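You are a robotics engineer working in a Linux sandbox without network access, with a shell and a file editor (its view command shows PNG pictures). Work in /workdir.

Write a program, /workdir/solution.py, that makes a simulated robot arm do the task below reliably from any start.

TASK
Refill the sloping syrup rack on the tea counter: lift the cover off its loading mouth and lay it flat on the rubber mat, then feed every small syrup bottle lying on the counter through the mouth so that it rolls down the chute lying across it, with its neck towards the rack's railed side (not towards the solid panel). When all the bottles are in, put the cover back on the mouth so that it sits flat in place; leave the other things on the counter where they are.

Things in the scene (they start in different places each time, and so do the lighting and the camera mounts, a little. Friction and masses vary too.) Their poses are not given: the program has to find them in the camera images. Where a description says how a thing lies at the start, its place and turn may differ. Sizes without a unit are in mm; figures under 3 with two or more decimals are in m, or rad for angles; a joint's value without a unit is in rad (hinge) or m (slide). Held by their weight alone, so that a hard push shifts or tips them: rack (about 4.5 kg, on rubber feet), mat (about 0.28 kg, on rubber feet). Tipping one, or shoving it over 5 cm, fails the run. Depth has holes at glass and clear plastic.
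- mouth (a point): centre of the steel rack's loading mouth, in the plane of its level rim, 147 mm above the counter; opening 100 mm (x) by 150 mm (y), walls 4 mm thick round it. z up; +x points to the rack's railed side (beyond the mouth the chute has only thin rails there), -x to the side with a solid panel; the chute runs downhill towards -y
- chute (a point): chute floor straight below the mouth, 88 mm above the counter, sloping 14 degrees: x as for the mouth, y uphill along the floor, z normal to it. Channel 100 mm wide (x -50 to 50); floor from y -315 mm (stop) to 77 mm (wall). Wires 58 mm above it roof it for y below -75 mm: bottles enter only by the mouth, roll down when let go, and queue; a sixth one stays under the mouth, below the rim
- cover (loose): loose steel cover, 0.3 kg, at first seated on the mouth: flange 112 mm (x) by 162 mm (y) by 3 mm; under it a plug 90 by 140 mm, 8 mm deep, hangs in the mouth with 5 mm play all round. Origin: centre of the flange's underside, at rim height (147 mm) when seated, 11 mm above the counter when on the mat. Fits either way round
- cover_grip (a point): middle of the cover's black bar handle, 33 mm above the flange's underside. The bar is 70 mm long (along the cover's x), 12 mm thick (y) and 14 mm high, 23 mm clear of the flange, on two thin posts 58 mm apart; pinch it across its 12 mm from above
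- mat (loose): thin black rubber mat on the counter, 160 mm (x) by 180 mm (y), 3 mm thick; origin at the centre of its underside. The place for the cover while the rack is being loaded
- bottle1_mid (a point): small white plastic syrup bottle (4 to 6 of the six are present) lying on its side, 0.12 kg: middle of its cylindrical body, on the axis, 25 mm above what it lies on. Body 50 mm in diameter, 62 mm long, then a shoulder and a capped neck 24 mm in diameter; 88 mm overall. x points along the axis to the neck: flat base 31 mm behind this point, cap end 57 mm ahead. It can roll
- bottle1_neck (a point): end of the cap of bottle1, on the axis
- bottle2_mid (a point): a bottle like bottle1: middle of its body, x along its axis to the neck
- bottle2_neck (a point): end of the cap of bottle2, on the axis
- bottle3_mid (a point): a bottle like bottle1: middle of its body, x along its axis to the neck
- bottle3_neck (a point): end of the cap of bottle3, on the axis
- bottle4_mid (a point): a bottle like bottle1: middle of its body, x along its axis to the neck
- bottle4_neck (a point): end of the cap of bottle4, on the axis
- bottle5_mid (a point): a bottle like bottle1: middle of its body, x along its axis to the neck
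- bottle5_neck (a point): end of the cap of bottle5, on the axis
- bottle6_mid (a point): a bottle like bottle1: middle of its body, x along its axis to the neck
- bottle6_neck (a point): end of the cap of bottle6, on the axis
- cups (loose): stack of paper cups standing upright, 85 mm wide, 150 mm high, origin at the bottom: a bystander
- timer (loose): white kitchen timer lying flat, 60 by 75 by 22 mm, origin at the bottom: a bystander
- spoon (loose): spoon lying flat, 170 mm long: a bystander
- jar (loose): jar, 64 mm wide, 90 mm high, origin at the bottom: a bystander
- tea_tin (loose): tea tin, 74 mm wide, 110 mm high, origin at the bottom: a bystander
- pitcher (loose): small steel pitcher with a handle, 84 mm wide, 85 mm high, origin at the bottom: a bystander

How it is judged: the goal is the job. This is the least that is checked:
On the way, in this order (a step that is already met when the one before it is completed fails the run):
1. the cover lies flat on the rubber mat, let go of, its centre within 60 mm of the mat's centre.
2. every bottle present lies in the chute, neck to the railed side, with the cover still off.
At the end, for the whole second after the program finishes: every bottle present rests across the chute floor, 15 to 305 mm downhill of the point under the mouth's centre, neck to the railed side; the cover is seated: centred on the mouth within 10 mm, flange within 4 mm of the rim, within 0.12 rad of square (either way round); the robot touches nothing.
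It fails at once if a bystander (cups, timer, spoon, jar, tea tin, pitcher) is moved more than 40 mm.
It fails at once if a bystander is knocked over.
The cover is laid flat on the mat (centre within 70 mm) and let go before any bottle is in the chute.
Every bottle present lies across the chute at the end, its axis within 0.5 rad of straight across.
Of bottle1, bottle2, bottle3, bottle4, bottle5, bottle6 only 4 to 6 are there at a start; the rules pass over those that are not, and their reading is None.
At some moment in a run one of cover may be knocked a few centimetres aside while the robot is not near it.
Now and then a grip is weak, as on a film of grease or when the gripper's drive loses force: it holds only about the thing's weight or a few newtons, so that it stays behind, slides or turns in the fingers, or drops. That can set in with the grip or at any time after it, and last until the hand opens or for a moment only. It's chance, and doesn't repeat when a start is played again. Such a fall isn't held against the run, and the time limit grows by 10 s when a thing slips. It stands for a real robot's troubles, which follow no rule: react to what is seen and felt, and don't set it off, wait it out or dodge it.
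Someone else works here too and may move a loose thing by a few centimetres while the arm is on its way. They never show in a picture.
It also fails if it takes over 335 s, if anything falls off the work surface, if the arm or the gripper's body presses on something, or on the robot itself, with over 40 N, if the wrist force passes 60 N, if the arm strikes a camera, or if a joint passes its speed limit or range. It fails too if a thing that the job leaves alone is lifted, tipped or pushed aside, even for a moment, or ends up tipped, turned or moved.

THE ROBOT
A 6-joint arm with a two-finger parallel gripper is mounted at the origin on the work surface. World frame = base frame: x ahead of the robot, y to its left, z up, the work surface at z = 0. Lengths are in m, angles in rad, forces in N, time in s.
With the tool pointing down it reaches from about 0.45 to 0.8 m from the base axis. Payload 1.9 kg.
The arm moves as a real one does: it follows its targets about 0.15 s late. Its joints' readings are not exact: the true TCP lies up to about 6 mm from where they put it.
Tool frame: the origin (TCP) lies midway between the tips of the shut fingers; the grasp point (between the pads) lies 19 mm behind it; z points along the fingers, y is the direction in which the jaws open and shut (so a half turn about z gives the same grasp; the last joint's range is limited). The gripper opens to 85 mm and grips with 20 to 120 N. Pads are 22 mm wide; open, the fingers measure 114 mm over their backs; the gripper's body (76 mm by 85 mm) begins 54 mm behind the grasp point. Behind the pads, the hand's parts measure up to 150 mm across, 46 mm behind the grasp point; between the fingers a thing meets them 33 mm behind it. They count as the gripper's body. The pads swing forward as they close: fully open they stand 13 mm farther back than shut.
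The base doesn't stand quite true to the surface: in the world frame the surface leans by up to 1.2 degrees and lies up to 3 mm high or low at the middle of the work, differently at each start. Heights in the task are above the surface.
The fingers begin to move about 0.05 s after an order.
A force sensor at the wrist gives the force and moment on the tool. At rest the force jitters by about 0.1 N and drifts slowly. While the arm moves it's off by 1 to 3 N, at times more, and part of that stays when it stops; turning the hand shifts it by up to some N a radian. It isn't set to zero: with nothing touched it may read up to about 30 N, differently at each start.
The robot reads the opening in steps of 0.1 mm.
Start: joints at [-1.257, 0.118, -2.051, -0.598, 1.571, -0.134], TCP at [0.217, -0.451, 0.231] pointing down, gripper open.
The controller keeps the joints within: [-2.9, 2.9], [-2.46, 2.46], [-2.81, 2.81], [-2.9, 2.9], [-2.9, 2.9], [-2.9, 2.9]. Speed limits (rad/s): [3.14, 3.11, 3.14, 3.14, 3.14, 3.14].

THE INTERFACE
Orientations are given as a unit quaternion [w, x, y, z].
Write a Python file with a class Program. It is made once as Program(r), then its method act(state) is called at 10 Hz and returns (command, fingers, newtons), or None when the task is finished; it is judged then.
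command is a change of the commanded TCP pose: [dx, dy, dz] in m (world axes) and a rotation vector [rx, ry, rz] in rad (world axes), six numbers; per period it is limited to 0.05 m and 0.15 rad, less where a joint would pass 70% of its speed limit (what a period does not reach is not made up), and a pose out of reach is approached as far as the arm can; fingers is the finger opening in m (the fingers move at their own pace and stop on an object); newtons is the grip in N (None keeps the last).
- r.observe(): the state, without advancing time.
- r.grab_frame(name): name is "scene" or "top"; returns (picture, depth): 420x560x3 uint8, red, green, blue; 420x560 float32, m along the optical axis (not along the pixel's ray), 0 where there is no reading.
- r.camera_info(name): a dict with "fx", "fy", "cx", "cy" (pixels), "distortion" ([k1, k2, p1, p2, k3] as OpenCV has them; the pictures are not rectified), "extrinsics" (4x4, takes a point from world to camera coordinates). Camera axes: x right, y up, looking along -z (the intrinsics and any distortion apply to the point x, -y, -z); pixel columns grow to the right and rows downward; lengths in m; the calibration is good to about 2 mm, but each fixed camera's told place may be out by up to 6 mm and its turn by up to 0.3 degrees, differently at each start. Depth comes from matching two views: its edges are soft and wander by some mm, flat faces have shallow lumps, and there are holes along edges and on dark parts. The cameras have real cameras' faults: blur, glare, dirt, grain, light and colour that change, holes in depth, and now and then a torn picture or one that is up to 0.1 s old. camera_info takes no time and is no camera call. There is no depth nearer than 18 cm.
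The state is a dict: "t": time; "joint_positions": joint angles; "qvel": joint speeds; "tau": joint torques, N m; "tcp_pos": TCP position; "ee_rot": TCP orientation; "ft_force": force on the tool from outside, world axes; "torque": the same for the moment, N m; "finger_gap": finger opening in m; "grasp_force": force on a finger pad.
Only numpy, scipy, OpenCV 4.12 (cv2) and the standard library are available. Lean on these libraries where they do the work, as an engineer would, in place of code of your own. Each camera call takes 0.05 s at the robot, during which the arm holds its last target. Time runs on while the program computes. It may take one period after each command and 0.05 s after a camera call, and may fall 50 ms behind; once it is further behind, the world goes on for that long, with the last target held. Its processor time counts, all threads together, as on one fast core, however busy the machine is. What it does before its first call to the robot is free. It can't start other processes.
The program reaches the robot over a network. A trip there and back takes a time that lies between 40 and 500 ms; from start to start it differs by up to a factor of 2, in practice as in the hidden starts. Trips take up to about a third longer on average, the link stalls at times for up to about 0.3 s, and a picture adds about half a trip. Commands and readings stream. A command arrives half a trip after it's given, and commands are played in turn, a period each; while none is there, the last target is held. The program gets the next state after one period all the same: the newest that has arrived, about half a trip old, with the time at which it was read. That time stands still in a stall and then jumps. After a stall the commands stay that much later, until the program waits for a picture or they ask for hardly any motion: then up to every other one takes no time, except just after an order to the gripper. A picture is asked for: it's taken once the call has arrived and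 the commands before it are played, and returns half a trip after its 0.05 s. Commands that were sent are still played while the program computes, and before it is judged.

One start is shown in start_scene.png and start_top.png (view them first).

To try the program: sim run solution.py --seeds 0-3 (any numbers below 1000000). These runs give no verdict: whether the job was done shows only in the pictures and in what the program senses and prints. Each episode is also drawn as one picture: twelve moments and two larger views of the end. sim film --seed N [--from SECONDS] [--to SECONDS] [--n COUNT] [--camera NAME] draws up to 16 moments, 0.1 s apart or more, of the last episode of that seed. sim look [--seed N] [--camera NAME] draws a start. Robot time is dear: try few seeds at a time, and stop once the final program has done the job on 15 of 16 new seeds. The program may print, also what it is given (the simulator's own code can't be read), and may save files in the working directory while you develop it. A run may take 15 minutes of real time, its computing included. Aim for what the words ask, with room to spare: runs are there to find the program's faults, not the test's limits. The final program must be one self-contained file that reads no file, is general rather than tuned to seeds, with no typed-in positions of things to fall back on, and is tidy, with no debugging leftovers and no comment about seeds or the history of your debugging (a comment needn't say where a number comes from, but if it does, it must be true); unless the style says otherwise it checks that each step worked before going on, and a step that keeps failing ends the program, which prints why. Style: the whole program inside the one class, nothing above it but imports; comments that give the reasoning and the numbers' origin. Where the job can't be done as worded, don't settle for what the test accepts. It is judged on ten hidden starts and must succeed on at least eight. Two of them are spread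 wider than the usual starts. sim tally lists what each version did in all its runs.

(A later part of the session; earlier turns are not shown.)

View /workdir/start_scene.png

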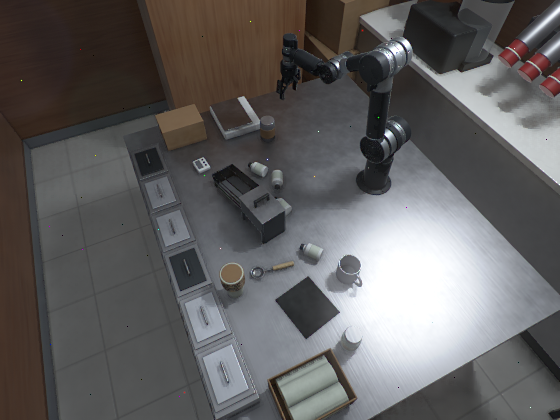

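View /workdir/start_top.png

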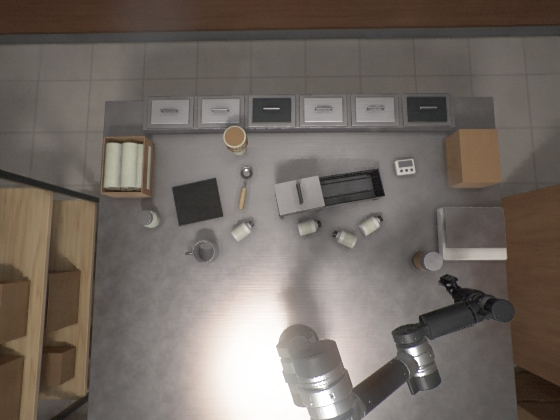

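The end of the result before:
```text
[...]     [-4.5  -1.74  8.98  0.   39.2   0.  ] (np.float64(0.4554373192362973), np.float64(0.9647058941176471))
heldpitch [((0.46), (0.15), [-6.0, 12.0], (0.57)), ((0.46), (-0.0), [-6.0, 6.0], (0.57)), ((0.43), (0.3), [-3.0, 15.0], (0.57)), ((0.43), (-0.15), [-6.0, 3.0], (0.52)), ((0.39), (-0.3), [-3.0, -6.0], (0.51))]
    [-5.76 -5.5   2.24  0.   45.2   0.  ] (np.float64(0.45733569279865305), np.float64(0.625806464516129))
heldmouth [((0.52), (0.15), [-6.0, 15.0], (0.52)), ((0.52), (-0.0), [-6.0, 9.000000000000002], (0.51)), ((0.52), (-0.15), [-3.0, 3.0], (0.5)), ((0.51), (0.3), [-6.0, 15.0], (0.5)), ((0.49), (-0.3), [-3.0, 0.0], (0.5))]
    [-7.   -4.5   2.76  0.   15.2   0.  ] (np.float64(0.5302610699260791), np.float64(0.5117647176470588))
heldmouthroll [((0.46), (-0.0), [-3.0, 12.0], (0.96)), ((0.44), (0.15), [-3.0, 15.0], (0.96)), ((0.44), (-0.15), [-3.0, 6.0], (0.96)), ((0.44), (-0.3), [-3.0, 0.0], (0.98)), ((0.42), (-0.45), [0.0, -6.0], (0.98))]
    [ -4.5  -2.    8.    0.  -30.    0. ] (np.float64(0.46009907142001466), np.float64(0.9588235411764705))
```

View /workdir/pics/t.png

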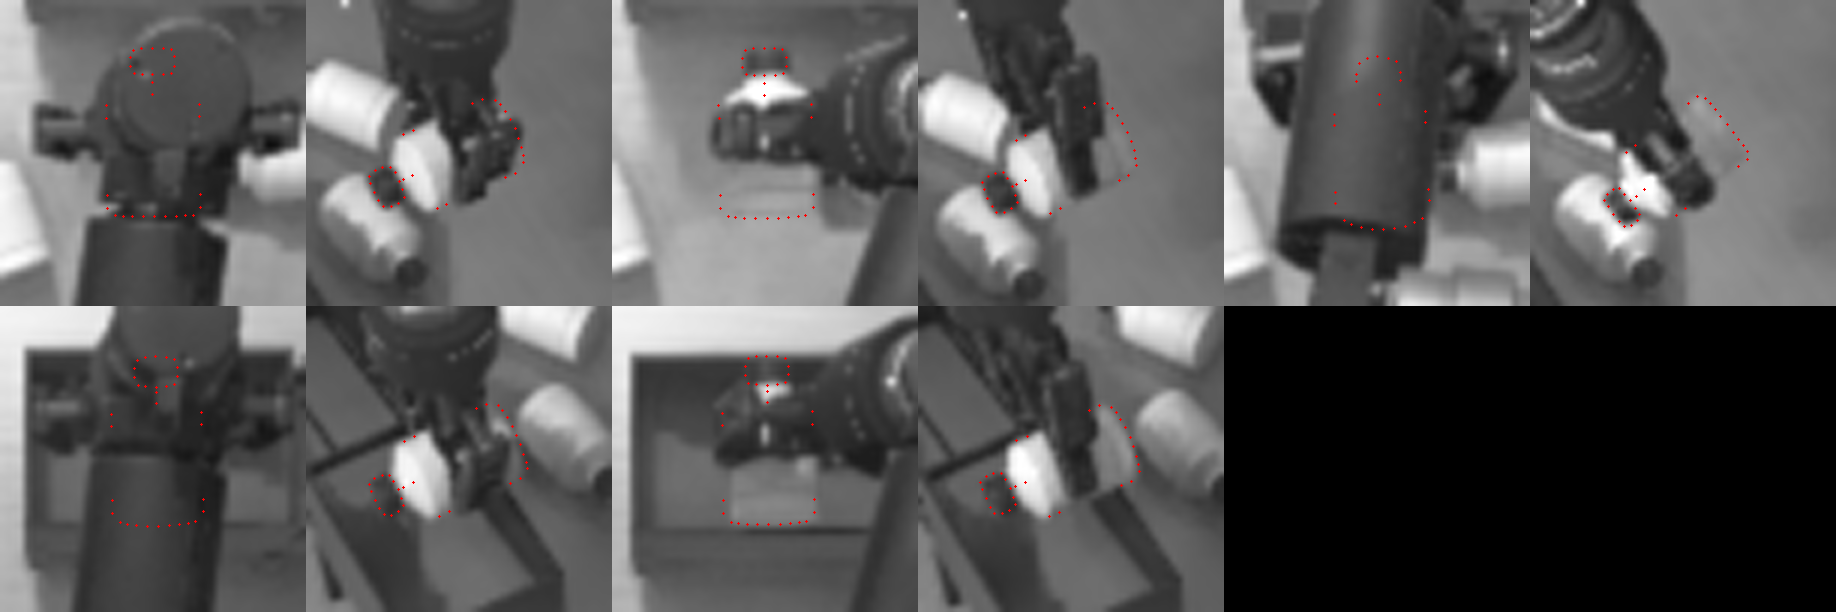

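```bash
cd /workdir; cat > dev/t6.py <<'E'
from off import *
for f in sorted(glob.glob('data/cap*')):
    D=pickle.load(open(f,'rb')); o=[]
    for c in ('top','scene'):
        G=np.array([x[0].mean(2) for x in D[c]]); G/=G.mean((1,2),keepdims=True)/100; M=np.median(G,0)
        o.append([(round(float(abs(g-M).mean(1).max()),1),round(float(abs(g-M).mean()),1), round(float((x[1]==0).mean()),2)) for g,x in zip(G,D[c])])
    print(o)
E
python3 dev/t6.py
```

```text
[[(5.1, 2.6, 0.06), (4.9, 2.7, 0.05), (4.6, 2.6, 0.06), (4.6, 2.6, 0.06)], [(2.7, 1.3, 0.17), (2.1, 1.2, 0.18), (2.1, 1.2, 0.17), (2.6, 1.4, 0.17)]]
[[(1.7, 0.8, 0.05), (1.9, 0.8, 0.05), (1.5, 0.8, 0.05), (1.7, 0.9, 0.05)], [(4.9, 2.3, 0.18), (1.0, 0.3, 0.18), (2.1, 1.0, 0.17), (1.2, 0.4, 0.18)]]
[[(0.7, 0.5, 0.05), (1.2, 0.5, 0.05), (0.8, 0.5, 0.05), (0.8, 0.5, 0.05)], [(8.2, 3.0, 0.18), (10.4, 4.3, 0.18), (19.2, 9.7, 0.18), (8.6, 3.4, 0.19)]]
[[(0.6, 0.4, 0.05), (0.6, 0.4, 0.05), (0.8, 0.4, 0.05), (0.5, 0.4, 0.05)], [(2.3, 1.0, 0.16), (5.3, 2.3, 0.17), (1.3, 0.7, 0.17), (3.2, 1.5, 0.17)]]
[[(7.7, 3.9, 0.05), (2.6, 1.3, 0.05), (3.2, 1.5, 0.05), (4.2, 2.1, 0.05)], [(8.2, 4.1, 0.2), (5.9, 2.5, 0.21), (5.3, 2.6, 0.2), (4.3, 2.0, 0.2)]]
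[[(0.7, 0.5, 0.05), (0.6, 0.5, 0.05), (0.9, 0.6, 0.05), (0.9, 0.6, 0.05)], [(0.8, 0.3, 0.16), (1.9, 0.9, 0.16), (0.7, 0.3, 0.17), (0.8, 0.3, 0.16)]]
[[(6.9, 3.3, 0.05), (5.5, 2.9, 0.05), (7.0, 3.0, 0.05), (6.6, 3.3, 0.05)], [(2.9, 1.4, 0.2), (3.1, 1.4, 0.2), (2.9, 1.4, 0.2), (3.4, 1.5, 0.2)]]
[[(0.5, 0.4, 0.05), (1.0, 0.4, 0.05), (0.7, 0.4, 0.05), (0.6, 0.4, 0.05)], [(8.3, 3.7, 0.18), (10.6, 3.8, 0.18), (7.8, 3.7, 0.17), (7.0, 3.8, 0.18)]]
```

```bash
cd /workdir; cat > solution.py <<'E'
import cv2
import numpy as np
from scipy import ndimage
from scipy.spatial.transform import Rotation


class Program:
    """Refills the syrup rack: cover to the mat, bottles into the chute, cover back.

    A bottle has 6 mm of play in the mouth and the cover 5 mm, while cameras and joint readings
    can together be over 10 mm out. So things are found by fitting their outlines to both
    pictures, the mouth is then felt with the fingers to tie the arm to the cameras, and whatever
    is held is looked at again above the mouth, which also shows whether it has slipped.

    A pose is [x, y, z, yaw, pitch, roll] in the counter frame, where the counter is z = 0.
    The steps are generators; each value they yield is the command for one period.
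    """

    # Sizes from the task.
    RIM, FLOOR, SLOPE = 0.147, 0.088, np.radians(14)
    RADIUS, BASE, NECK = 0.025, 0.031, 0.057
    BAR, ON_MAT = 0.033, 0.011
    # Measured by touch, depth and triangulation alike: the rack stands this much below its given heights.
    SINK = 0.0025
    # Height at which things travel: a bottle hanging neck down still clears the 150 mm cups.
    CARRY = 0.212
    # Side of a cell of the overhead maps, about one pixel on the counter.
    CELL = 0.004
    # Kinds of edge, by the side that is brighter, and the gain each gives a step up and a step down.
    EITHER, BRIGHT, DARK = 0, 1, 2
    GAINS = np.array([[1, -1], [1, -0.4], [-1, -1]])

    def __init__(self, r):
        self.r = r
        cv2.setNumThreads(1)
        x, y = np.mgrid[0.05:0.95:self.CELL, -0.75:0.75:self.CELL]
        self.cells = np.dstack([x, y, np.zeros_like(x)])
        self.reachable = abs(np.hypot(x, y) - 0.58) < 0.29
        self.cams = {name: self.make_camera(name) for name in ("top", "scene")}
        self.opening, self.grip = 0.05, 20
        self.steps = self.run()

    def act(self, state):
        self.state = state
        try:
            return next(self.steps, None)
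        except RuntimeError as reason:
            self.say(f"stopped: {reason}")
            return None

    def say(self, text):
        print(f"{self.state['t']:6.1f} s  {text}")

    # ------------------------------------------------------------------ the job

    def run(self):
        views = self.grab(3)
        self.level_cameras(views)
        self.target = self.park = self.hand()  # the start pose hides nothing from either camera
        self.map_scene(views)
        yield from self.uncover(views)
        mouth = yield from self.feel_mouth()
        views = yield from self.survey(3)
        self.rack = self.refine(self.rack_outline, self.rack, [0.002, 0.002, 0, 0.009, 0, 0], views)[0]
        self.shift_arm_frame(mouth - self.place(self.rack, [0, 0, self.RIM]))
        views = yield from self.load_bottles(views)
        yield from self.recover(views)
        self.say("done")

    def uncover(self, views):
        for attempt in range(6):
            cover = self.find_cover(views)
            if attempt:
                self.mat = self.search(self.mat_outline, 0.1, self.mat[:3], self.mat[3] + np.arange(-2, 3) * 0.1,
                                       0.06, views)[0]
                if self.lies_on_mat(cover):
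                    return
            held = yield from self.take_cover(cover, views)
            if held is not None and (yield from self.lay_cover(held)):
                return
            views = yield from self.survey()
        raise RuntimeError("the cover could not be laid on the mat")

    def load_bottles(self, views):
        total, failures, other_side = 0, 0, False
        while True:
            bottles, queued = self.find_bottles(views), self.count_queue(views)
            total = min(max(total, len(bottles) + queued, 4), 6)
            self.say(f"{queued} in the chute, {len(bottles)} on the counter")
            if bottles:
                loaded = yield from self.load_one(bottles, views)
                failures, other_side = 0 if loaded else failures + 1, False
                if failures == 5:
                    raise RuntimeError("five tries in a row to load a bottle failed")
            elif queued >= total:
                return views
            elif other_side:
                self.say(f"only {queued} of {total} bottles can be made out in the chute, but none is on the counter")
                return views
            else:
                other_side = True  # one that was dropped may have rolled under the parked arm
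            views = yield from self.survey(2, other_side)

    def recover(self, views):
        for _ in range(6):
            cover = self.find_cover(views)
            if self.is_seated(cover):
                return
            held = yield from self.take_cover(cover, views)
            if held is not None:
                yield from self.seat_cover(held)
            views = yield from self.survey(3)
        if not self.is_seated(self.find_cover(views)):
            raise RuntimeError("the cover could not be seated on the mouth")

    def survey(self, count=2, other_side=False):
        """Rise, park out of the cameras' way and look."""
        yield from self.rise()
        yield from self.go(self.park * [1, -1, 1, -1, 1, 1] if other_side else self.park, 0.42, arc=True)
        return self.grab(count)

    # ------------------------------------------------------------------ the cover

    def lies_on_mat(self, cover):
        # 45 mm leaves room under the task's 60 mm for the error of both poses.
        return np.linalg.norm(cover[:2] - self.mat[:2]) < 0.045 and cover[2] < 0.02 and abs(cover[4:]).max() < 0.08

    def is_seated(self, cover):
        # With its plug on the rim the cover is over 5 mm off centre and its middle 4 to 8 mm high.
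        x, y, z = self.relative(self.rack, cover[:3])
        turn = self.wrap(2 * (cover[3] - self.rack[3])) / 2
        return max(abs(x), abs(y)) < 0.0065 and z - self.RIM < 0.004 and abs(turn) < 0.08

    def take_cover(self, cover, views):
        """Pinch the bar and lift. Returns the cover's pose in the hand, or None."""
        held = np.array([0, 0, 0.017 - self.BAR, 0, 0, 0])  # tips 17 mm past the bar, 13 mm off the flange
        grasp = self.hand_for(cover, held)
        if abs(self.wrap(grasp[3] - self.azimuth(grasp))) > np.pi / 2:
            grasp = self.hand_for(self.compose(cover, [0, 0, 0, np.pi, 0, 0]), held)
        self.opening, self.grip = 0.05, 20
        yield from self.approach(self.backed(grasp, 0.06))
        if not self.still_there(self.cover_outline, cover, views):
            self.say("the cover has moved")
            return None
        yield from self.go(self.backed(grasp, 0.022))  # open tips 1 mm above the bar
        if (yield from self.feel(grasp, 0.006)) is not None:
            self.say("the fingers met something at the cover")
            return None
        # Close in stages and give way to any side force, so as not to shove the rack by the plug.
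        across, rest = self.turn(grasp).apply([0, 1, 0]), self.force()
        for opening in (0.024, 0.018, 0.0):
            yield from self.fingers(opening)
            for _ in range(4):
                push = (self.force() - rest) @ across
                if abs(push) < 5:
                    break
                yield from self.go(self.target + np.r_[np.sign(push) * 0.002 * across, 0, 0, 0])
        self.grip = 60
        yield from self.wait(3)
        if self.holds_cover():
            yield from self.move(self.target + [0, 0, 0.02, 0, 0, 0], 0.05)
            yield from self.rise()
            if self.holds_cover():
                return held
        self.say("the cover is not in the fingers")
        yield from self.fingers(0.05)
        return None

    def holds_cover(self):
        return 0.007 < self.state["finger_gap"] < 0.015

    def lay_cover(self, held):
        """Set the held cover down on the mat. True if it is then seen to lie there."""
        cover = self.mat + [0, 0, self.ON_MAT, 0, 0, 0]
        cover[3] = self.target[3] + self.wrap(2 * (cover[3] - self.target[3])) / 2
        down = self.hand_for(cover, held)
        yield from self.move(np.r_[down[:2], self.CARRY, down[3:]], 0.22)
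        # It may have slid in the pads by most of their depth, so the last 20 mm are felt.
        yield from self.go(self.backed(down, 0.02) if self.holds_cover() else self.target, 0.15)
        if not self.holds_cover():
            self.say("the cover was dropped")
            return False
        yield from self.feel(self.backed(down, -0.012), 0.004)
        yield from self.fingers(0.05)
        yield from self.go(self.backed(self.target, 0.07))
        views = self.grab(1)
        seen, score, _ = self.search(self.cover_outline, 0.06, cover[:3], [cover[3]], 0.016, views)
        self.mat, mat_score, _ = self.refine(self.mat_outline, self.mat, [0.002, 0.002, 0, 0.02, 0, 0], views)
        self.say(f"DBG laid {score:.2f} {mat_score:.2f} {(seen - cover).round(4)}")
        return score > 0.3 and mat_score > 0.3 and self.lies_on_mat(seen)

    def seat_cover(self, held):
        seat = np.r_[self.place(self.rack, [0, 0, self.RIM]), self.rack[3], 0, 0]
        seat[3] = self.target[3] + self.wrap(2 * (seat[3] - self.target[3])) / 2
        above = self.hand_for(seat, held)
        yield from self.go(np.r_[above[:2], self.CARRY, above[3:]], 0.22)
        # Off-centre tries, 4 mm apart as the plug has 5 mm of play, in case it lands on the rim.
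        for k, shift in enumerate([(0, 0), (1, 0), (-1, 0), (0, 1), (0, -1)]):
            if not self.holds_cover():
                self.say("the cover was dropped")
                return
            if k == 0:
                held = self.inspect_cover(held)
            down = self.hand_for(self.compose(seat, [0.004 * shift[0], 0.004 * shift[1], 0, 0, 0, 0]), held)
            yield from self.go(down + [0, 0, 0.014, 0, 0, 0], 0.1)
            touch = yield from self.feel(down - [0, 0, 0.008, 0, 0, 0], 0.0035)
            self.say(f"DBG seat {None if touch is None else touch[2] - down[2]}")
            if touch is None or touch[2] - down[2] < 0.0045:  # on the rim it stops 8 mm high
                break
            yield from self.move(down + [0, 0, 0.014, 0, 0, 0])
        yield from self.fingers(0.05)

    def inspect_cover(self, held):
        """The cover's pose in the hand as the cameras see it now."""
        hand, views = self.hand(), self.grab(2)
        pose, score = self.search_held(self.cover_outline, self.compose(hand, held), np.arange(-6, 7) * 0.08, views)
        seen = self.compose(self.inverse(hand), pose)
        self.say(f"DBG held cover {score:.2f} {(seen - held).round(4)} {self.refine(self.cover_outline, pose, [.002,.002,.002,.02,0,0], views)[0] - pose}")
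        return seen if score > 0.2 else held

    # ------------------------------------------------------------------ the mouth

    def feel_mouth(self):
        """Centre of the mouth by the joint readings, felt with the shut fingers."""
        def at(x, y, z):
            return np.r_[self.place(self.rack, [x, y, self.RIM + z]), self.rack[3], 0, 0]

        def touch(start, end, lead):
            yield from self.go(at(*start), 0.1)
            point = yield from self.feel(at(*end), lead, 2.5)
            if point is None:
                raise RuntimeError("the mouth's wall is not where the cameras put it")
            yield from self.move(at(*start), 0.1)
            return self.relative(self.rack, point) - [0, 0, self.RIM]

        # Each touch starts 12 to 14 mm short, the most that cameras and arm are out. The leads are
        # short since 8 N across it slides the rack, and the rim pushes back with 8 N a millimetre.
        self.opening = 0.0
        yield from self.rise()
        yield from self.move(at(-0.025, 0, self.CARRY - self.RIM), arc=True)
        x = (yield from touch((-0.025, 0, -0.018), (-0.06, 0, -0.018), 0.0025))[0] + 0.05 - 0.011  # half a pad
        yield from self.move(at(x - 0.03, 0, 0.014), 0.1)
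        z = (yield from touch((x - 0.052, 0, 0.011), (x - 0.052, 0, -0.012), 0.0025))[2]
        yield from self.move(at(x, 0.02, z + 0.012))
        # 11 mm up from their tips the shut fingers measured 26.6 mm across.
        y = (yield from touch((x, 0.048, z - 0.011), (x, 0.08, z - 0.011), 0.0035))[1] - 0.075 + 0.0133
        self.say(f"DBG mouth {x:.4f} {y:.4f} {z:.4f}")
        return self.place(self.rack, [x, y, self.RIM + z])

    def shift_arm_frame(self, shift):
        """From now on, what the joints called p + shift is called p."""
        self.origin = self.origin + self.lean.apply(shift)
        self.target = self.target - np.r_[shift, 0, 0, 0]
        self.park = self.park - np.r_[shift, 0, 0, 0]

    # ------------------------------------------------------------------ the bottles

    def load_one(self, bottles, views):
        """Pick the bottle with most room round it and feed it in. True if it was let go in the chute."""
        obstacles, plans = self.obstacle_heights(views), []
        for bottle in bottles:
            plans.append((*self.plan_grasp(bottle, bottles, obstacles), bottle))
            if plans[-1][0] > 0.011:
                break
        room, grasp, held, opening, bottle = max(plans, key=lambda plan: plan[0])
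        self.say(f"DBG plan {room:.4f} {grasp.round(3)} {held.round(3)} {opening}")
        if room < -0.02:
            raise RuntimeError("no bottle that is left can be reached")
        if not (yield from self.take_bottle(bottle, grasp, opening, views)):
            return False
        held = yield from self.carry_bottle(held)
        if held is None:
            self.say("the bottle was dropped")
            return False
        # The hand can lean 0.35 rad in the mouth, and its links need 18 mm to the wall.
        if abs(held[4]) > 0.7 or not -0.018 < held[0] < 0.03:
            self.say("the bottle has shifted too far in the fingers")
            yield from self.put_back(bottle, held)
            return False
        if (yield from self.feed_bottle(held)):
            return True
        if self.holds_bottle():
            self.say("the bottle does not go in")
            yield from self.put_back(bottle, held)
        return False

    def holds_bottle(self):
        return 0.044 < self.state["finger_gap"] < 0.053

    def take_bottle(self, bottle, grasp, opening, views):
        self.opening, self.grip = opening, 50
        hover = self.backed(grasp, 0.07)
        yield from self.approach(hover)
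        if not self.still_there(self.bottle_outline, bottle, views):
            self.say("the bottle has moved")
            return False
        # Slowest over the stretch where a finger could land on top of the bottle.
        yield from self.go(self.backed(grasp, 0.036))
        touch = yield from self.feel(self.backed(grasp, 0.018), 0.004, through=True)
        if touch is None:
            touch = yield from self.feel(grasp, 0.008 if grasp[5] == 0 else 0.004)
        if touch is not None:
            self.say("the fingers met something at the bottle")
            yield from self.move(self.backed(self.target, 0.002))
        taken = touch is None or np.linalg.norm(touch - grasp[:3]) < 0.005
        if taken:
            yield from self.fingers(0.0)
            taken = self.holds_bottle()
            if not taken:
                self.say("the fingers did not close on the bottle's body")
                yield from self.fingers(opening)
        yield from self.move(hover, 0.15)
        return taken

    def over_mouth(self, height, pitch=0.0, roll=0.0, shift=0.0):
        """Pose of a bottle that is centred across the mouth with its middle `height` above the rim."""
        ahead = self.NECK * np.cos(pitch) + 0.012 * abs(np.sin(pitch))
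        behind = self.BASE * np.cos(pitch) + self.RADIUS * abs(np.sin(pitch))
        return np.r_[self.place(self.rack, [(behind - ahead) / 2 + shift, 0, self.RIM + height]), self.rack[3], pitch, roll]

    def carry_bottle(self, held):
        """Bring the bottle above the mouth. Returns its pose in the hand as seen there, or None."""
        # Rolled 0.45 rad away from the scene camera, the hand shows both cameras both ends.
        side = np.sign(self.relative(self.rack, self.cams["scene"]["eye"])[1])
        show = self.hand_for(self.over_mouth(self.CARRY - self.RIM, roll=0.45 * side), held)
        yield from self.rise()
        # Turn beside the rack and not over it, so that a bottle that falls can be picked up again.
        x, y, _ = self.relative(self.rack, self.target[:3])
        corners = [(-0.11, y)] if -0.06 < x < 0.2 and y < -0.3 else []
        for corner in corners + [(-0.11, 0.0) if y < 0.12 else (-0.06, 0.14)]:
            if self.holds_bottle():
                yield from self.move(np.r_[self.place(self.rack, [*corner, self.CARRY]), show[3:]], 0.25)
        if self.holds_bottle():
            yield from self.go(show, 0.2)
        if not self.holds_bottle():
            return None
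        hand = self.hand()
        expected = np.r_[self.compose(hand, held)[:5], 0]
        for count in (1, 2):  # a surprise is checked against more pictures
            pose, score = self.search_held(self.held_bottle_outline, expected, np.arange(-10, 11) * 0.15, self.grab(count))
            self.say(f"DBG held {score:.2f} {self.relative(expected, pose[:3]).round(4)} {pose[4] - expected[4]:.2f} gap {self.state['finger_gap']:.4f}")
            if score > 0.3 and np.linalg.norm(pose[:3] - expected[:3]) < 0.007 and pose[4] == expected[4]:
                break
        if score < 0.2:
            return held
        # Only the shift along the axis counts in full; the height is trusted only if it shows a slide.
        along, _, up = self.relative(expected, pose[:3])
        return held + [along, 0, min(up + 0.002, 0), 0, pose[4] - expected[4], 0]

    def feed_bottle(self, held):
        """Lower the bottle to the chute's floor and let go. True if it got there."""
        pitch = held[4] - np.clip(held[4], -0.35, 0.35)  # what leaning the hand doesn't take out
        low = self.RADIUS + (0.031 if pitch < 0 else 0.02) * abs(np.sin(pitch))
        floor = self.FLOOR + low / np.cos(self.SLOPE) - self.RIM

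        def at(height, shift):
            return self.hand_for(self.over_mouth(height, pitch, shift=shift), held)

        side = 0
        for shift in (0, 0.005, -0.005, 0.01):
            shift *= side
            yield from self.go(at(low + 0.007, shift), 0.15)
            if not self.holds_bottle():
                return False
            touch = yield from self.feel(at(floor + 0.014, shift), 0.008, through=True)
            if touch is None:
                touch = yield from self.feel(at(floor + 0.003, shift), 0.005)
            height = floor if touch is None else touch[2] - at(0, shift)[2]
            self.say(f"DBG feed {touch is None} {height:.4f} {shift}")
            if height < floor + 0.018:
                yield from self.fingers(0.066)  # any wider and the links would near the rim
                yield from self.move(self.target + [0, 0, 0.05, 0, 0, 0], 0.08)
                return True
            # The base meets the rim with the axis 25 mm above it, the cap with it 12 mm above.
            side = side or (1 if height > 0.0185 else -1)
            yield from self.move(at(low + 0.007, shift), 0.1)
        return False

    def put_back(self, bottle, held):
        """Lay the held bottle down where it was picked up."""
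        pitch = held[4] - np.clip(held[4], -0.5, 0.5)
        down = self.hand_for(np.r_[bottle[:4], pitch, 0], held)
        down[3] = self.azimuth(down) + np.clip(down[3] - self.azimuth(down), -2.6, 2.6)
        yield from self.approach(down + [0, 0, 0.018 + 0.035 * abs(np.sin(pitch)), 0, 0, 0])
        yield from self.feel(down + [0, 0, 0.002, 0, 0, 0], 0.004)
        yield from self.fingers(0.07)

    # ------------------------------------------------------------------ planning a grasp

    def obstacle_heights(self, views):
        """Height of what stands on each cell, from the top camera's depth."""
        points = self.cloud("top", views).reshape(-1, 3)
        points = points[(points[:, 2] > 0.014) & (points[:, 2] < 0.2)]
        index = np.round((points - self.cells[0, 0])[:, :2] / self.CELL).astype(int)
        inside = ((index >= 0) & (index < self.cells.shape[:2])).all(1)
        height = np.zeros(self.cells.shape[:2])
        np.maximum.at(height, tuple(index[inside].T), points[inside, 2])
        return ndimage.grey_closing(height, 3)

    def distance_field(self, bottle, bottles, height):
        """Signed distance to everything near `bottle` but itself, on a grid, and the grid's corner."""
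        i, j = np.round((bottle[:2] - self.cells[0, 0, :2]) / self.CELL).astype(int)
        window = np.s_[max(i - 42, 0):i + 43, max(j - 42, 0):j + 43]
        cells, height = self.cells[window], height[window].copy()
        # Bottles and rack are known better than their blurred depth, which is wiped 14 mm round them.
        known = np.zeros_like(height)
        for other in bottles:
            x, y, _ = self.relative(other, cells.reshape(-1, 3)).T.reshape(3, *height.shape)
            body = np.maximum(abs(x - 0.002) - 0.033, abs(y) - self.RADIUS)
            neck = np.maximum(abs(x - 0.045) - 0.012, abs(y) - 0.012)
            height[(np.minimum(body, neck) < 0.014) & (height < other[2] + 0.036)] = 0
            if other is not bottle:
                known[np.minimum(body, neck) < 0] = other[2] + self.RADIUS
        height[self.in_rack(cells, 0.014)] = 0
        height[height > 0.045] = np.maximum(height[height > 0.045], 0.09)  # depth flattens the pitcher's thin rim
        y = self.relative(self.rack, cells.reshape(-1, 3))[:, 1].reshape(height.shape)
        roof = np.where(y > -0.079, self.RIM, self.FLOOR + y * np.tan(self.SLOPE) + 0.064)
        height = np.maximum.reduce([height, known, roof * self.in_rack(cells, 0)])
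        solid = np.arange(44) * self.CELL < height[..., None]
        solid[0, 0, 0] = True  # the transform needs at least one
        field = ndimage.distance_transform_edt(~solid) - ndimage.distance_transform_edt(solid)
        return (field - 0.5 * np.sign(field)) * self.CELL, cells[0, 0]

    @staticmethod
    def tips(gap):
        """How far the fingertips stand behind the TCP: a 57.5 mm link gives the task's 13 mm when open."""
        return 0.0572 - np.sqrt(0.0575 ** 2 - (gap / 2 - 0.0057) ** 2)

    def hand_points(self, gap):
        """Points on the outside of the hand, from the task's sizes for pads, links and body."""
        z = np.array([0, 0.012, 0.024, 0.035, 0.045, 0.055, 0.075, 0.1])
        y = gap / 2 + np.array([0.008, 0.01, 0.0125, 0.0145, 0.029, 0.0325, 0.0335, 0.036])
        x = np.array([0.011, 0.011, 0.011, 0.012, 0.014, 0.018, 0.018, 0.018])
        fingers = [np.c_[a * x, b * y, z + self.tips(gap)] for a in (-1, 0, 1) for b in (-1, 1)]
        ring = np.arange(12) * np.pi / 6
        body = [np.c_[0.038 * np.cos(ring), 0.043 * np.sin(ring), np.full(12, h)] for h in (0.073, 0.1, 0.13, 0.16)]
        return np.vstack(fingers + body)

    def plan_grasp(self, bottle, bottles, height):
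        """The grasp with most room: (room, hand's pose, bottle's pose in the hand, opening).
        The hand's x points to the neck, as it must in the mouth. Near the rack or a jar the hand
        rolls about the bottle's axis, leans along it, or opens less."""
        field, corner = self.distance_field(bottle, bottles, height)
        # With the neck towards the base the last joint runs out; the closing jaws turn the bottle the rest.
        twist = self.wrap(bottle[3] - self.azimuth(bottle))
        skew = np.clip(twist, -2.75, 2.75) - twist
        width = 2 * self.RADIUS / np.cos(skew) + 0.022 * abs(np.tan(skew))
        options = [(0.004 * abs(roll) + 0.008 * abs(pitch) + 0.1 * abs(along - 0.002), roll, pitch, along)
                   for roll in np.arange(-3, 4) * 0.15 for pitch in (0, -0.25, 0.25) for along in (0.002, -0.012, 0.01)]
        best = (-np.inf, None, None, None)
        for cost, roll, pitch, along in sorted(options):
            for opening in (0.078, 0.07, 0.063):
                room = min((opening - width) / 2 + 0.002, 0.012)
                if room - cost <= best[0]:
                    continue
                # Tips 12 mm past the axis, or less so that the lower one stays 4 mm off the counter.
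                depth = min((self.RADIUS - 0.004 - (gap / 2 + 0.008) * abs(np.sin(roll)) - 0.011 * abs(np.sin(pitch)))
                            / np.cos(roll) + self.tips(gap) for gap in (0.05, opening))
                depth = min(depth, 0.012 + self.tips(0.05))
                held = self.compose([0, 0, depth, 0, pitch, 0], [-along, 0, 0, 0, 0, 0])
                grasp = self.hand_for(np.r_[bottle[:3], bottle[3] + skew, 0, roll], held)
                hover = self.backed(grasp, 0.07)
                if depth < 0.005 + self.tips(0.05) or not (self.can_reach(grasp) and self.can_reach(hover)):
                    continue
                path = [self.backed(grasp, d)[:3] for d in (0, 0.015, 0.03, 0.05)]
                path += [hover[:3] + [0, 0, d] for d in (0, 0.03, 0.06)]
                points = self.turn(grasp).apply(self.hand_points(opening)) + np.array(path)[:, None]
                index = (points.reshape(-1, 3) - corner).T / self.CELL
                room = min(room, ndimage.map_coordinates(field, index, order=1, cval=1.0).min())
                if room - cost > best[0]:
                    best = (room - cost, grasp, held, opening)
        return best

    # ------------------------------------------------------------------ poses

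    @staticmethod
    def wrap(angle):
        return (angle + np.pi) % (2 * np.pi) - np.pi

    @staticmethod
    def turn(pose):
        return Rotation.from_euler("ZYX", np.asarray(pose)[..., 3:])

    def place(self, pose, local):
        return self.turn(pose).apply(local) + pose[:3]

    def relative(self, pose, points):
        return self.turn(pose).inv().apply(np.asarray(points) - pose[:3])

    def compose(self, a, b):
        return np.r_[self.place(a, b[:3]), (self.turn(a) * self.turn(b)).as_euler("ZYX")]

    def inverse(self, pose):
        return np.r_[self.relative(pose, np.zeros(3)), self.turn(pose).inv().as_euler("ZYX")]

    def backed(self, hand, distance):
        return np.r_[self.place(hand, [0, 0, distance]), hand[3:]]

    # The arm's lengths were fitted to its joint and TCP readings: shoulder 263.6 mm high, links of
    # 357.1, 290.2 and 213.8 mm in a plane 66.8 mm beside the base axis, 223.6 mm from wrist to TCP.

    @staticmethod
    def azimuth(pose):
        """The first joint's angle with the hand upright at `pose`; the last joint's is this less the yaw."""
        return np.arctan2(pose[1], pose[0]) - np.arcsin(min(0.0668 / np.hypot(pose[0], pose[1]), 1))

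    def hand_for(self, thing, held):
        """The hand's pose that puts a thing, which has the pose `held` in the hand, at the pose `thing`."""
        hand = self.compose(thing, self.inverse(held))
        hand[3] = self.azimuth(hand) + self.wrap(hand[3] - self.azimuth(hand))
        return hand

    def can_reach(self, hand):
        wrist, up = self.backed(hand, 0.2236), self.turn(hand).apply([0, 0, 1])
        out = np.array([np.cos(self.azimuth(wrist)), np.sin(self.azimuth(wrist)), 0])
        lean = np.arctan2(up @ out, up[2])
        joint = np.array([wrist[:3] @ out - 0.2138 * np.cos(lean), wrist[2] + 0.2138 * np.sin(lean)])
        # The elbow must be neither folded nor straight, the wrist's first joint well above the counter.
        return (0.155 < np.linalg.norm(joint - [0, 0.2636]) < 0.635 and joint[0] > 0.1 and joint[1] > 0.11
                and abs(self.azimuth(wrist) - hand[3]) < 2.86)

    # ------------------------------------------------------------------ moving
    # The hand's pose is that of the TCP, with z up the hand, y across the jaws and the yaw unwrapped.

    def hand(self):
        """The hand's pose by the joint readings."""
        w, x, y, z = self.state["ee_rot"]
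        turn = self.lean.inv() * Rotation.from_quat([x, y, z, w]) * Rotation.from_euler("x", np.pi)
        yaw, pitch, roll = turn.as_euler("ZYX")
        q = self.state["joint_positions"]
        yaw = q[0] - q[5] + self.wrap(yaw - q[0] + q[5])
        return np.r_[self.lean.inv().apply(self.state["tcp_pos"] - self.origin), yaw, pitch, roll]

    def force(self):
        return self.lean.inv().apply(self.state["ft_force"])

    def step(self, pose):
        shift = self.lean.apply(pose[:3] - self.target[:3])
        turn = self.lean.apply((self.turn(pose) * self.turn(self.target).inv()).as_rotvec())
        self.target = np.array(pose)
        yield np.r_[shift, turn], self.opening, self.grip

    def wait(self, periods):
        for _ in range(periods):
            yield from self.step(self.target)

    def move(self, goal, speed=0.3, arc=False):
        """Ease to `goal`, straight or on an arc about the base, at a mean speed of at most `speed`."""
        ends = np.array([self.target, goal])
        change, swing = ends[1] - ends[0], self.azimuth(goal) - self.azimuth(self.target)
        distance = np.linalg.norm(change[:3])
        if arc:
            ends[:, :2] = np.c_[np.hypot(ends[:, 0], ends[:, 1]), np.arctan2(ends[:, 1], ends[:, 0])]
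        # Easing peaks at 1.57 times the mean rate. These means keep the peaks under the limits of
        # 0.05 m and 0.15 rad a period and 2.2 rad/s at a joint; the root bounds the acceleration.
        seconds = max(distance / min(speed, 0.3), abs(swing) * np.hypot(*goal[:2]) / 0.3,
                      np.linalg.norm(change[3:]) / 0.9, abs(swing - change[3]) / 1.25, np.sqrt(distance / 0.25))
        count = int(np.ceil(seconds * 10))
        for k in range(1, count + 1):
            pose = ends[0] + (ends[1] - ends[0]) * (1 - np.cos(np.pi * k / count)) / 2
            if arc:
                pose[:2] = pose[0] * np.cos(pose[1]), pose[0] * np.sin(pose[1])
            yield from self.step(pose)

    def go(self, goal, speed=0.3, arc=False):
        """Move to `goal`, come to rest there and take the force sensor's zero."""
        for _ in range(3):
            yield from self.move(goal, speed, arc)
            start = self.state["t"]
            while self.state["t"] < start + 1.5:
                yield from self.wait(1)
                error = self.hand() - self.target
                if (np.linalg.norm(error[:3]) < 0.0018 and abs(error[3:]).max() < 0.008
                        and abs(self.state["qvel"]).max() < 0.03):
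                    self.rest = self.force()
                    return
            self.target = self.hand()  # the controller drops what it can't do within a period
        raise RuntimeError("the arm does not get to where it is sent")

    def rise(self):
        if self.target[2] < self.CARRY - 0.02:
            yield from self.move(np.r_[self.target[:2], self.CARRY, self.target[3:]], 0.2)

    def approach(self, hover):
        yield from self.rise()
        yield from self.move(np.r_[hover[:2], max(hover[2], self.CARRY), hover[3:]], arc=True)
        yield from self.go(hover)

    def feel(self, goal, lead, limit=4.0, through=False):
        """Creep straight to `goal`. Returns the TCP's place if a touch stops it, else None.
        A force is known about half a second late, so the command never runs more than `lead`
        ahead of the last reading: that bounds the force whatever the link does.
        With `through` it returns as the last command is sent, for another creep to carry on."""
        start, length = self.target.copy(), np.linalg.norm(goal[:3] - self.target[:3])
        way, sent, deadline = (goal[:3] - start[:3]) / length, 0.0, self.state["t"] + 3 + 2 * length / lead

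        def reading():
            force = self.force() - self.rest
            return (self.hand() - start)[:3] @ way, max(-force @ way, np.linalg.norm(force) / 2)

        while self.state["t"] < deadline:
            reached, force = reading()
            if force > limit:
                # A real touch grows as the queued commands are played; the sensor's wander doesn't.
                sent, readings = reached, [(reached, force)]
                for _ in range(6):
                    yield from self.step(start + np.r_[sent * way, 0, 0, 0])
                    readings.append(reading())
                pressed = [reading for reading in readings if reading[1] > limit + 1]
                if pressed:
                    reached, force = max(pressed)
                    return start[:3] + way * (reached - 0.00007 * min(force, 10))  # pads give 0.07 mm a newton
                self.rest = self.force()
            elif sent >= length and (through or reached > length - 0.0015):
                return None
            else:
                sent = max(sent, min(sent + lead / 4.5, reached + lead, length))
                yield from self.step(start + np.r_[sent * way, 0, 0, 0])
        raise RuntimeError("the arm is held up although it feels nothing")

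    def fingers(self, opening):
        """Order the fingers and wait until they have stopped."""
        self.opening = opening
        start, first = self.state["t"], self.state["finger_gap"]
        since, last = start, first
        while self.state["t"] < start + 3:
            yield from self.wait(1)
            now, gap = self.state["t"], self.state["finger_gap"]
            if abs(gap - last) > 0.0003:
                since, last = now, gap
            if abs(gap - opening) < 0.001 or (now - since > 0.15 and (abs(gap - first) > 0.002 or now > start + 1)):
                return

E
python3 - <<'E'
v=open('dev/vision.txt').read()
def sec(a,b): return v[v.index(a):v.index(b)]
cam=sec('    # ------------------------------------------------------------------ cameras','    # ------------------------------------------------------------------ outline')
cam=cam.replace('"""Median of `count` pictures from each camera: {name: (grey, depth)}; holes are NaN."""','"""Merge `count` pictures from each camera into {name: (grey, depth)}; holes are NaN."""')
out='''    # ------------------------------------------------------------------ outlines
    # An outline is made in a thing's own frame for the direction `view` to a camera.
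    # Its rows are [inner point, outer point, kind of edge, weight].

    def edge(self, points, outward, view, kind, weight=1.0, ridge=False):
        """Pairs of points a pixel to either side of a line, or on and beside it if it is a thin ridge."""
        normal = np.cross(np.gradient(points, axis=0), view)
        normal *= np.sign(np.sum(normal * outward, axis=1, keepdims=True) + 1e-12)
        normal *= 0.0035 / (np.linalg.norm(normal, axis=1, keepdims=True) + 1e-12)
        ends = (points, points + 1.5 * normal) if ridge else (points - normal, points + normal)
        return np.c_[ends[0], ends[1], np.tile([kind, weight], (len(points), 1))]

    def rectangle(self, half, view, kind, weight):
        corners = np.array([[1, 1, 1], [-1, 1, 1], [-1, -1, 1], [1, -1, 1]]) * half
        return [self.edge(np.linspace(a, b, 14)[1:-1], a + b, view, kind, weight)
                for a, b in zip(corners, np.roll(corners, 1, axis=0))]

    def cylinder(self, x0, x1, radius, view, kind, counts, end_weights):
        """Silhouette of a cylinder along x, with the outer halves of its end circles."""
        side = np.cross([1.0, 0, 0], view)
        side /= np.linalg.norm(side)
        up, angle = np.cross(side, [1.0, 0, 0]), np.linspace(-1.0, 1.0, counts[1])[:, None]
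        axis = np.linspace([x0 + 0.003, 0, 0], [x1 - 0.003, 0, 0], counts[0])
        rows = [self.edge(axis + s * radius * side, s * side, view, kind) for s in (-1, 1)]
        for x, s, weight in ((x0, -1, end_weights[0]), (x1, 1, end_weights[1])):
            arc = [x, 0, 0] + radius * (np.sin(angle) * side + np.cos(angle) * (up if s * view[0] < 0 else -up))
            rows.append(self.edge(arc, [s, 0, 0], view, kind, weight))
        return rows

    def bottle_outline(self, view, held=False):
        body = np.vstack(self.cylinder(-self.BASE, self.BASE, self.RADIUS, view,
                                       self.EITHER if held else self.BRIGHT, (9, 9), (1.5 if held else 1, 0)))
        if held:  # the fingers hide the middle
            body[abs(body[:, 0]) < 0.016, 7] = 0
        cap = self.cylinder(0.046, self.NECK, 0.012, view, self.DARK, (2, 5), (1.5, 1))  # 11 mm long in the pictures
        if view[0] < -0.45:  # seen from behind, the shoulder hides the start of the cap
            cap[2][:, 7] = 0
        # Black cap against white body tells the two ends apart even in a blurred picture.
        ends = [[0.052, 0, 0, x, 0, 0, self.DARK, 3] for x in ((0.028,) if held else (-0.022, 0.0, 0.015))]
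        # Triangulated, bottles come out about 3 mm higher than mat and cover do.
        return np.vstack([body, *cap, ends]) + [0, 0, 0.003, 0, 0, 0.003, 0, 0]

    def held_bottle_outline(self, view):
        return self.bottle_outline(view, held=True)

    def cover_outline(self, view):
        rows, facing = self.rectangle([0.056, 0.081, 0.003], view, self.EITHER, 0.5), np.sign(view)
        for s in (-1, 1):  # the bar's silhouette: of a box's four parallel edges, the two across the view
            y, z = s * 0.006, -s * facing[1] * 0.007
            line = np.linspace([-0.021, y, self.BAR + z], [0.021, y, self.BAR + z], 10)
            rows.append(self.edge(line, [0, y, z], view, self.DARK))
            x, z = s * 0.035, -s * facing[0] * 0.007
            line = np.linspace([x, -0.004, self.BAR + z], [x, 0.004, self.BAR + z], 3)
            rows.append(self.edge(line, [s, 0, 0], view, self.DARK, 2))
        return np.vstack(rows)

    def mat_outline(self, view):
        return np.vstack(self.rectangle([0.08, 0.09, 0.002], view, self.DARK, 1))

    def chute_point(self, x, y, z):
        """Chute coordinates to those of the rack, whose origin is under the mouth at the counter."""
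        c, s = np.cos(self.SLOPE), np.sin(self.SLOPE)
        return np.array([x, c * y - s * z, self.FLOOR + s * y + c * z])

    def rack_outline(self, view):
        """Roof wires, top of the panel, top and foot of the stop, at places fitted to pictures."""
        def line(a, b, count, outward, ridge=False):
            points = np.linspace(self.chute_point(*a), self.chute_point(*b), count)
            return self.edge(points, outward, view, self.DARK, ridge=ridge)
        wires = [line((x, -0.12, self.WZ), (x, -0.25, self.WZ), 14, [s, 0, 0], True) for x in (-0.025, 0.025) for s in (-1, 1)]
        return np.vstack(wires + [line((-0.054, -0.12, self.PANEL), (-0.054, -0.31, self.PANEL), 20, [-1, 0, 0]),
                                  line((-0.045, -self.SY, self.STOP), (0.045, -self.SY, self.STOP), 14, [0, -1, 0]),
                                  line((-0.02, -self.FY, 0), (0.02, -self.FY, 0), 8, [0, 1, 0])])
    WZ=.058;PANEL=.054;STOP=.055;SY=.320;FY=.313

'''
fit=sec('    # ------------------------------------------------------------------ fitting','    # ------------------------------------------------------------------ finding')
fit=fit.replace(", hidden=0.05","").replace(", hidden)",")").replace("< -hidden)","< -0.05)").replace("Parts that lie over `hidden` behind","Parts that lie over 50 mm behind")
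fit=fit.replace("""            kind = rows[:, 6].astype(int)
            step = np.maximum(step * self.BRIGHT[kind], step * self.DARK[kind])""","""            gains = self.GAINS[rows[:, 6].astype(int)]
            step = np.maximum(step * gains[:, 0], step * gains[:, 1])""")
fit+='''    def search_held(self, outline, expected, pitches, views):
        """Pose and score of a thing in the jaws, which leave it free to slide and turn in their plane."""
        def best(pitch, step, counts, around):
            pose = np.r_[around, expected[3], expected[4] + pitch, expected[5]]
            offsets = self.grid([step, 0, step, 0, 0, 0], counts)
            trials = pose + np.c_[self.turn(expected).apply(offsets[:, :3]), offsets[:, 3:]]
            values = self.scores(outline, pose, trials, views)[0]
            # Of poses that fit alike take the least surprising; unless clearly turned, it isn't.
            values -= 1.5 * np.linalg.norm(trials[:, :3] - expected[:3], axis=1) + (0.03 if pitch else 0)
            return values.max(), pitch, trials[values.argmax()]

        coarse = sorted((best(pitch, 0.003, [10, 0, 6], expected[:3]) for pitch in pitches), key=lambda f: -f[0])
        score, _, pose = max((best(pitch, 0.0006, 4, pose[:3]) for _, pitch, pose in coarse[:5]), key=lambda f: f[0])
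        return pose, score

    def still_there(self, outline, pose, before):
        """Whether a thing found in the views `before` is in the same place now that the hand is over it."""
        if self.doubted is not None and np.linalg.norm(pose[:3] - self.doubted) < 0.004:
            return True  # a second survey found it there again, so it was the hand's shadow
        steps = [0.002, 0.002, 0, 0.03, 0, 0]
        for _ in range(2):  # a picture may be torn
            views = self.grab(1)
            seen, score, share = self.refine(outline, pose, steps, views)
            usual = self.scores(outline, pose, pose[None], {name: (before[name][0], views[name][1]) for name in views})[0][0]
            self.say(f"DBG there {score:.2f} {usual:.2f} {share:.2f} {(seen - pose)[[0, 1, 3]].round(4)}")
            if share < 0.15 or (score > 0.65 * usual and np.linalg.norm(seen[:2] - pose[:2]) < 0.005):
                return True
        self.doubted = pose[:3]
        return False

'''
find=sec('    # ------------------------------------------------------------------ finding','    def find_bottles')
find=find.replace('''        return self.search(self.rack_outline, 0.22, centre, yaw + np.arange(-0.15, 0.16, 0.025), 0.028,
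                           {"top": views["top"]})''','''        # The reach allows for a cover that has been knocked aside.
        return self.search(self.rack_outline, 0.22, centre - [0, 0, self.SINK], yaw + np.arange(-0.3, 0.31, 0.025),
                           0.04, {"top": views["top"]})''')
find=find.replace('''    def overhead(''','''    def map_scene(self, views):
        """Find rack and mat, and bring the cameras into agreement on all that both can see."""
        rack, score, _ = self.find_rack(views)
        if score < 0.15:
            raise RuntimeError("the rack is not to be seen")
        other = self.search(self.rack_outline, 0.22, rack[:3], rack[3] + np.array([-0.02, 0, 0.02]), 0.028,
                            {"scene": views["scene"]})[0]
        chute = [0, -0.25, 0]
        self.align_cameras({"top": [self.place(rack, chute)[:2]], "scene": [self.place(other, chute)[:2]]})
        self.rack = (rack + other) / 2
        self.mat, score, _ = self.find_mat(views)
        if score < 0.2:
            raise RuntimeError("the mat is not to be seen")
        things = [(self.mat_outline, self.mat), (self.cover_outline, self.find_cover(views))]
        things += [(self.bottle_outline, bottle) for bottle in self.find_bottles(views)]
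        seen = {name: np.array([self.refine(outline, pose, [0.002, 0.002, 0, 0.03, 0, 0], {name: views[name]})[0][:2]
                                for outline, pose in things]) for name in views}
        gaps = seen["top"] - seen["scene"]
        gaps = np.linalg.norm(gaps - np.median(gaps, axis=0), axis=1)
        self.align_cameras({name: xy[gaps <= max(0.005, np.median(gaps))] for name, xy in seen.items()})
        self.rack = self.refine(self.rack_outline, self.rack, [0.002, 0.002, 0, 0.009, 0, 0], views)[0]

    def overhead(''',1)
fb=v[v.index('    def find_bottles'):]
fb=fb.replace("< 0.55:","< 0.4:").replace("""            found.append((score, pose, misfit.min(), np.linalg.norm(pose[:2]-centre[:2])))
""","""            if height[near & (misfit == misfit.min())].mean() > 0.057:  # it lies on the cover
                raised = self.search(self.bottle_outline, 0.035, centre + [0, 0, self.RADIUS + 0.013],
                                     np.arange(0, 6.28, 0.26), 0.012, views)
                pose, score = raised[:2] if raised[1] > score else (pose, score)
            # In sample pictures bottles came to 0.3 or more by this measure, other things to 0.13 at most.
            if score - 0.6 * misfit.min() > 0.2 and all(np.linalg.norm(pose[:2] - f[:2]) > 0.035 for f in found):
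                found.append(pose)
""")
fb+='''
    def count_queue(self, views):
        """How many bottles queue in the chute from the stop upwards, necks to the rails."""
        for count in range(6):
            y = -0.315 + self.RADIUS * (1 + 2 * count)
            centre = self.place(self.rack, self.chute_point(-0.013, y, self.RADIUS))
            pose, score, share = self.search(self.bottle_outline, 0.035, centre, self.rack[3] + np.array([-0.15, 0, 0.15]), 0.008, views)
            behind = [self.gap_behind(name, views, self.place(np.r_[centre, self.rack[3:]], np.linspace([-0.02, 0, 0], [0.02, 0, 0], 9))) for name in views]
            self.say(f"DBG slot {count} {score:.2f} {share:.2f} {(pose[:2] - centre[:2]).round(3)} {pose[3] - self.rack[3]:.2f} {np.nanmedian(behind, axis=1).round(3)}")
            if not np.nanmedian(behind[0]) < 0:
                return count
        return 6

    def find_cover(self, views):
        """The cover's pose, wherever it lies. Its steel hardly shows on the counter, but its bar does."""
        level = 0.11  # midway between the bar's heights on the rack and on the mat
        grey = self.overhead("top", views["top"][0], level)
        points = self.overhead("top", self.cloud("top", views).astype(np.float32), level)
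        x, y = np.mgrid[-12:13, -12:13] * self.CELL
        yaws, darkness = np.arange(16) * np.pi / 16, []
        for yaw in yaws:
            along, across = abs(np.cos(yaw) * x + np.sin(yaw) * y), np.cos(yaw) * y - np.sin(yaw) * x
            masks = [(along < 0.029) & (abs(across - offset) < 0.0045) for offset in (0, -0.016, 0.016)]
            masks.append((abs(along - 0.045) < 0.004) & (abs(across) < 0.006))
            bar, *around = (cv2.filter2D(grey, -1, mask / mask.sum()) for mask in masks)
            darkness.append(1 - (bar + 10) / (np.min(around, axis=0) + 10))
        turns, darkness = yaws[np.argmax(darkness, axis=0)], np.max(darkness, axis=0) * self.reachable
        eye, found = self.cams["top"]["eye"], []
        for _ in range(6):
            cell = np.unravel_index(darkness.argmax(), darkness.shape)
            x, y, _ = self.relative(np.r_[self.cells[cell], turns[cell], 0, 0], self.cells.reshape(-1, 3)).T
            darkness[(np.hypot(x, y) < 0.04).reshape(darkness.shape)] = 0
            # A plane through the depth on both sides of the bar gives the flange's height and tilt.
            flange = points.reshape(-1, 3)[(abs(x) < 0.036) & (abs(abs(y) - 0.04) < 0.022)]
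            flange = flange[np.isfinite(flange[:, 2])]
            if len(flange) < 100 or not 0 < flange[:, 2].mean() < 0.2:
                continue
            middle = flange.mean(0)
            normal = np.linalg.svd(flange - middle, full_matrices=False)[2][2]
            normal *= np.sign(normal[2])
            if normal[2] < 0.7:
                continue
            normal = normal if normal[2] < np.cos(0.12) else np.array([0, 0, 1.0])  # less is depth's lumps
            ray = self.cells[cell] + [0, 0, level] - eye
            bar = eye + ray * ((middle - eye) @ normal + self.BAR - 0.003) / (ray @ normal)
            nx, ny, nz = Rotation.from_euler("z", -turns[cell]).apply(normal)
            pose = np.r_[bar - self.BAR * normal, turns[cell], np.arctan2(nx, nz), -np.arcsin(ny)]
            trials = pose + self.grid([0.003, 0.003, 0.004, 0.06, 0, 0], 2)
            values = self.scores(self.cover_outline, pose, trials, views)[0]
            found.append((values.max(), trials[values.argmax()]))
        score, pose = max(found, key=lambda f: f[0], default=(0, None))
        if score > 0.12:
            tilt = 0.03 if pose[4:].any() else 0
            pose, score, _ = self.refine(self.cover_outline, pose, [0.002, 0.002, 0.002, 0.02, tilt, tilt], views)
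        self.say(f"DBG cover {score:.2f} {pose.round(4)} {self.relative(self.rack, pose[:3]).round(4)} {sorted(round(float(f[0]), 2) for f in found)}")
        if score < 0.2:
            raise RuntimeError("the cover is not to be seen")
        return pose
'''
s=open('solution.py').read().replace("self.opening, self.grip = 0.05, 20\n        self.steps","self.opening, self.grip, self.doubted = 0.05, 20, None\n        self.steps")
open('solution.py','w').write(s+cam+out+fit+find+fb)
E
cat > dev/t7.py <<'E'
from off import *
exec(open('solution.py').read())
ALL=[]
for f in sorted(glob.glob('data/cap*')):
    D=pickle.load(open(f,'rb')); p=Program(Stub(D)); p.state=D['st']; t=time.process_time()
    V=p.grab(3); p.level_cameras(V); p.map_scene(V); t1=time.process_time(); c=p.find_cover(V); t2=time.process_time()
    bs=p.find_bottles(V); H=p.obstacle_heights(V); t3=time.process_time(); print(f,p.rack,len(bs),p.count_queue(V)); ALL.append((p,V,c))
    for b in bs: r=p.plan_grasp(b,bs,H); print('    ',b[[0,1,3]],round(r[0],4),r[1][2:],r[2][[0,2,4]],r[3])
    print(t1-t,t2-t1,t3-t2,(time.process_time()-t3)/len(bs))
def tot():
    S=0
    for p,V,c in ALL:
        p.rack,s,_=p.refine(p.rack_outline,p.rack,[.002,.002,0,.009,0,0],V); S+=s
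    return S/len(ALL)
best=tot(); K='WZ PANEL SY STOP FY'.split()
for it in range(3):
    for k in K:
        for d in (.002,-.002,.001,-.001):
            o=getattr(Program,k); setattr(Program,k,o+d); s=tot()
            if s>best: best=s
            else: setattr(Program,k,o)
    print(best,{k:round(getattr(Program,k),4) for k in K})
tot()
for p,V,cov in ALL:
    f=lambda n:p.refine(p.rack_outline,p.rack,[.002,.002,0,.009,0,0],{n:V[n]})[0]
    print('cover-rack',(p.relative(p.rack,cov[:3])*1000).round(1),round(p.wrap(2*(cov[3]-p.rack[3]))*500),' scene-top',((f('scene')-f('top'))[[0,1,3]]*1000).round(1))
E
OMP_NUM_THREADS=1 python3 dev/t7.py
```

```text
   0.0 s  DBG cover 0.27 [ 0.5006 -0.307   0.0259 -0.0161 -0.0638  0.3571] [-0.0145 -0.3032  0.0284] [0.23]
   0.0 s  DBG cover 0.26 [ 0.4987 -0.3139  0.023  -0.0039 -0.1186  0.1643] [-0.0164 -0.3103  0.0255] [0.23]
   0.0 s  DBG slot 0 0.24 1.00 [0.014 0.016] 0.06 [0.023 0.024]
data/cap00_91343.pkl [ 0.5184 -0.0039 -0.0025 -0.0107  0.      0.    ] 5 0
     [ 0.5971 -0.4038  1.2714] 0.012 [0.01   1.2714 0.     0.    ] [-0.002  0.015  0.   ] 0.078
     [ 0.3697 -0.2684  5.8023] 0.012 [ 0.01   -0.4809  0.      0.    ] [-0.002  0.015  0.   ] 0.078
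     [0.4183 0.0927 0.6697] 0.0088 [ 0.0156  0.6697  0.     -0.45  ] [0.012  0.0104 0.    ] 0.078
     [ 0.4208 -0.4174  1.2931] 0.012 [0.01   1.2931 0.     0.    ] [-0.002  0.015  0.   ] 0.078
     [0.4704 0.2059 0.3417] 0.012 [0.01   0.3417 0.     0.    ] [-0.002  0.015  0.   ] 0.078
2.363833488 0.3919588310000002 0.8892972050000001 0.06530232999999992
   0.0 s  DBG cover 0.30 [ 0.7404 -0.0121  0.0369  1.6416 -0.1262  0.4731] [ 0.0335 -0.1216  0.0394] [0.21, 0.24, 0.26]
   0.0 s  DBG cover 0.30 [ 0.7401 -0.0157  0.0362  1.6266 -0.0398  0.4787] [ 0.0327 -0.1251  0.0387] [0.22, 0.23, 0.23]
   0.0 s  DBG slot 0 0.29 1.00 [0.004 0.014] -0.20 [0.027 0.032]
data/cap01_92448.pkl [ 0.6884  0.1027 -0.0025  0.1562  0.      0.    ] 6 0
     [ 0.4523 -0.1076  5.6097] 0.0108 [ 0.0109 -0.6735  0.      0.3   ] [-0.002   0.0148  0.    ] 0.07
     [ 0.4871 -0.0003  4.8303] 0.012 [ 0.01   -1.4529  0.      0.    ] [-0.002  0.015  0.   ] 0.078
     [0.4153 0.136  5.4497] 0.012 [ 0.01   -0.8335  0.      0.    ] [-0.002  0.015  0.   ] 0.07
     [0.484  0.2047 0.3526] 0.012 [0.01   0.3526 0.     0.    ] [-0.002  0.015  0.   ] 0.078
     [ 0.4047 -0.4327  1.5383] 0.012 [0.01   1.5383 0.     0.    ] [-0.002  0.015  0.   ] 0.078
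     [ 0.4728 -0.3066  0.9514] 0.0114 [ 0.0101  0.9514  0.     -0.15  ] [-0.002  0.015  0.   ] 0.078
2.294425745 0.389423399 0.9811992049999994 0.0516010730000002
   0.0 s  DBG cover 0.44 [ 0.6384 -0.0017  0.1487 -0.04    0.      0.    ] [ 0.0025 -0.001   0.1512] [0.2, 0.22, 0.43]
   0.0 s  DBG cover 0.08 [ 0.1078  0.7948 -0.0145  0.0763 -0.0234 -0.1584] [-0.5624  0.7708 -0.012 ] [0.08]
Traceback (most recent call last):
  File "/workdir/dev/t7.py", line 6, in <module>
    V=p.grab(3); p.level_cameras(V); p.map_scene(V); t1=time.process_time(); c=p.find_cover(V); t2=time.process_time()
                                                                               ~~~~~~~~~~~~^^^
  File "<string>", line 1042, in find_cover
RuntimeError: the cover is not to be seen
```

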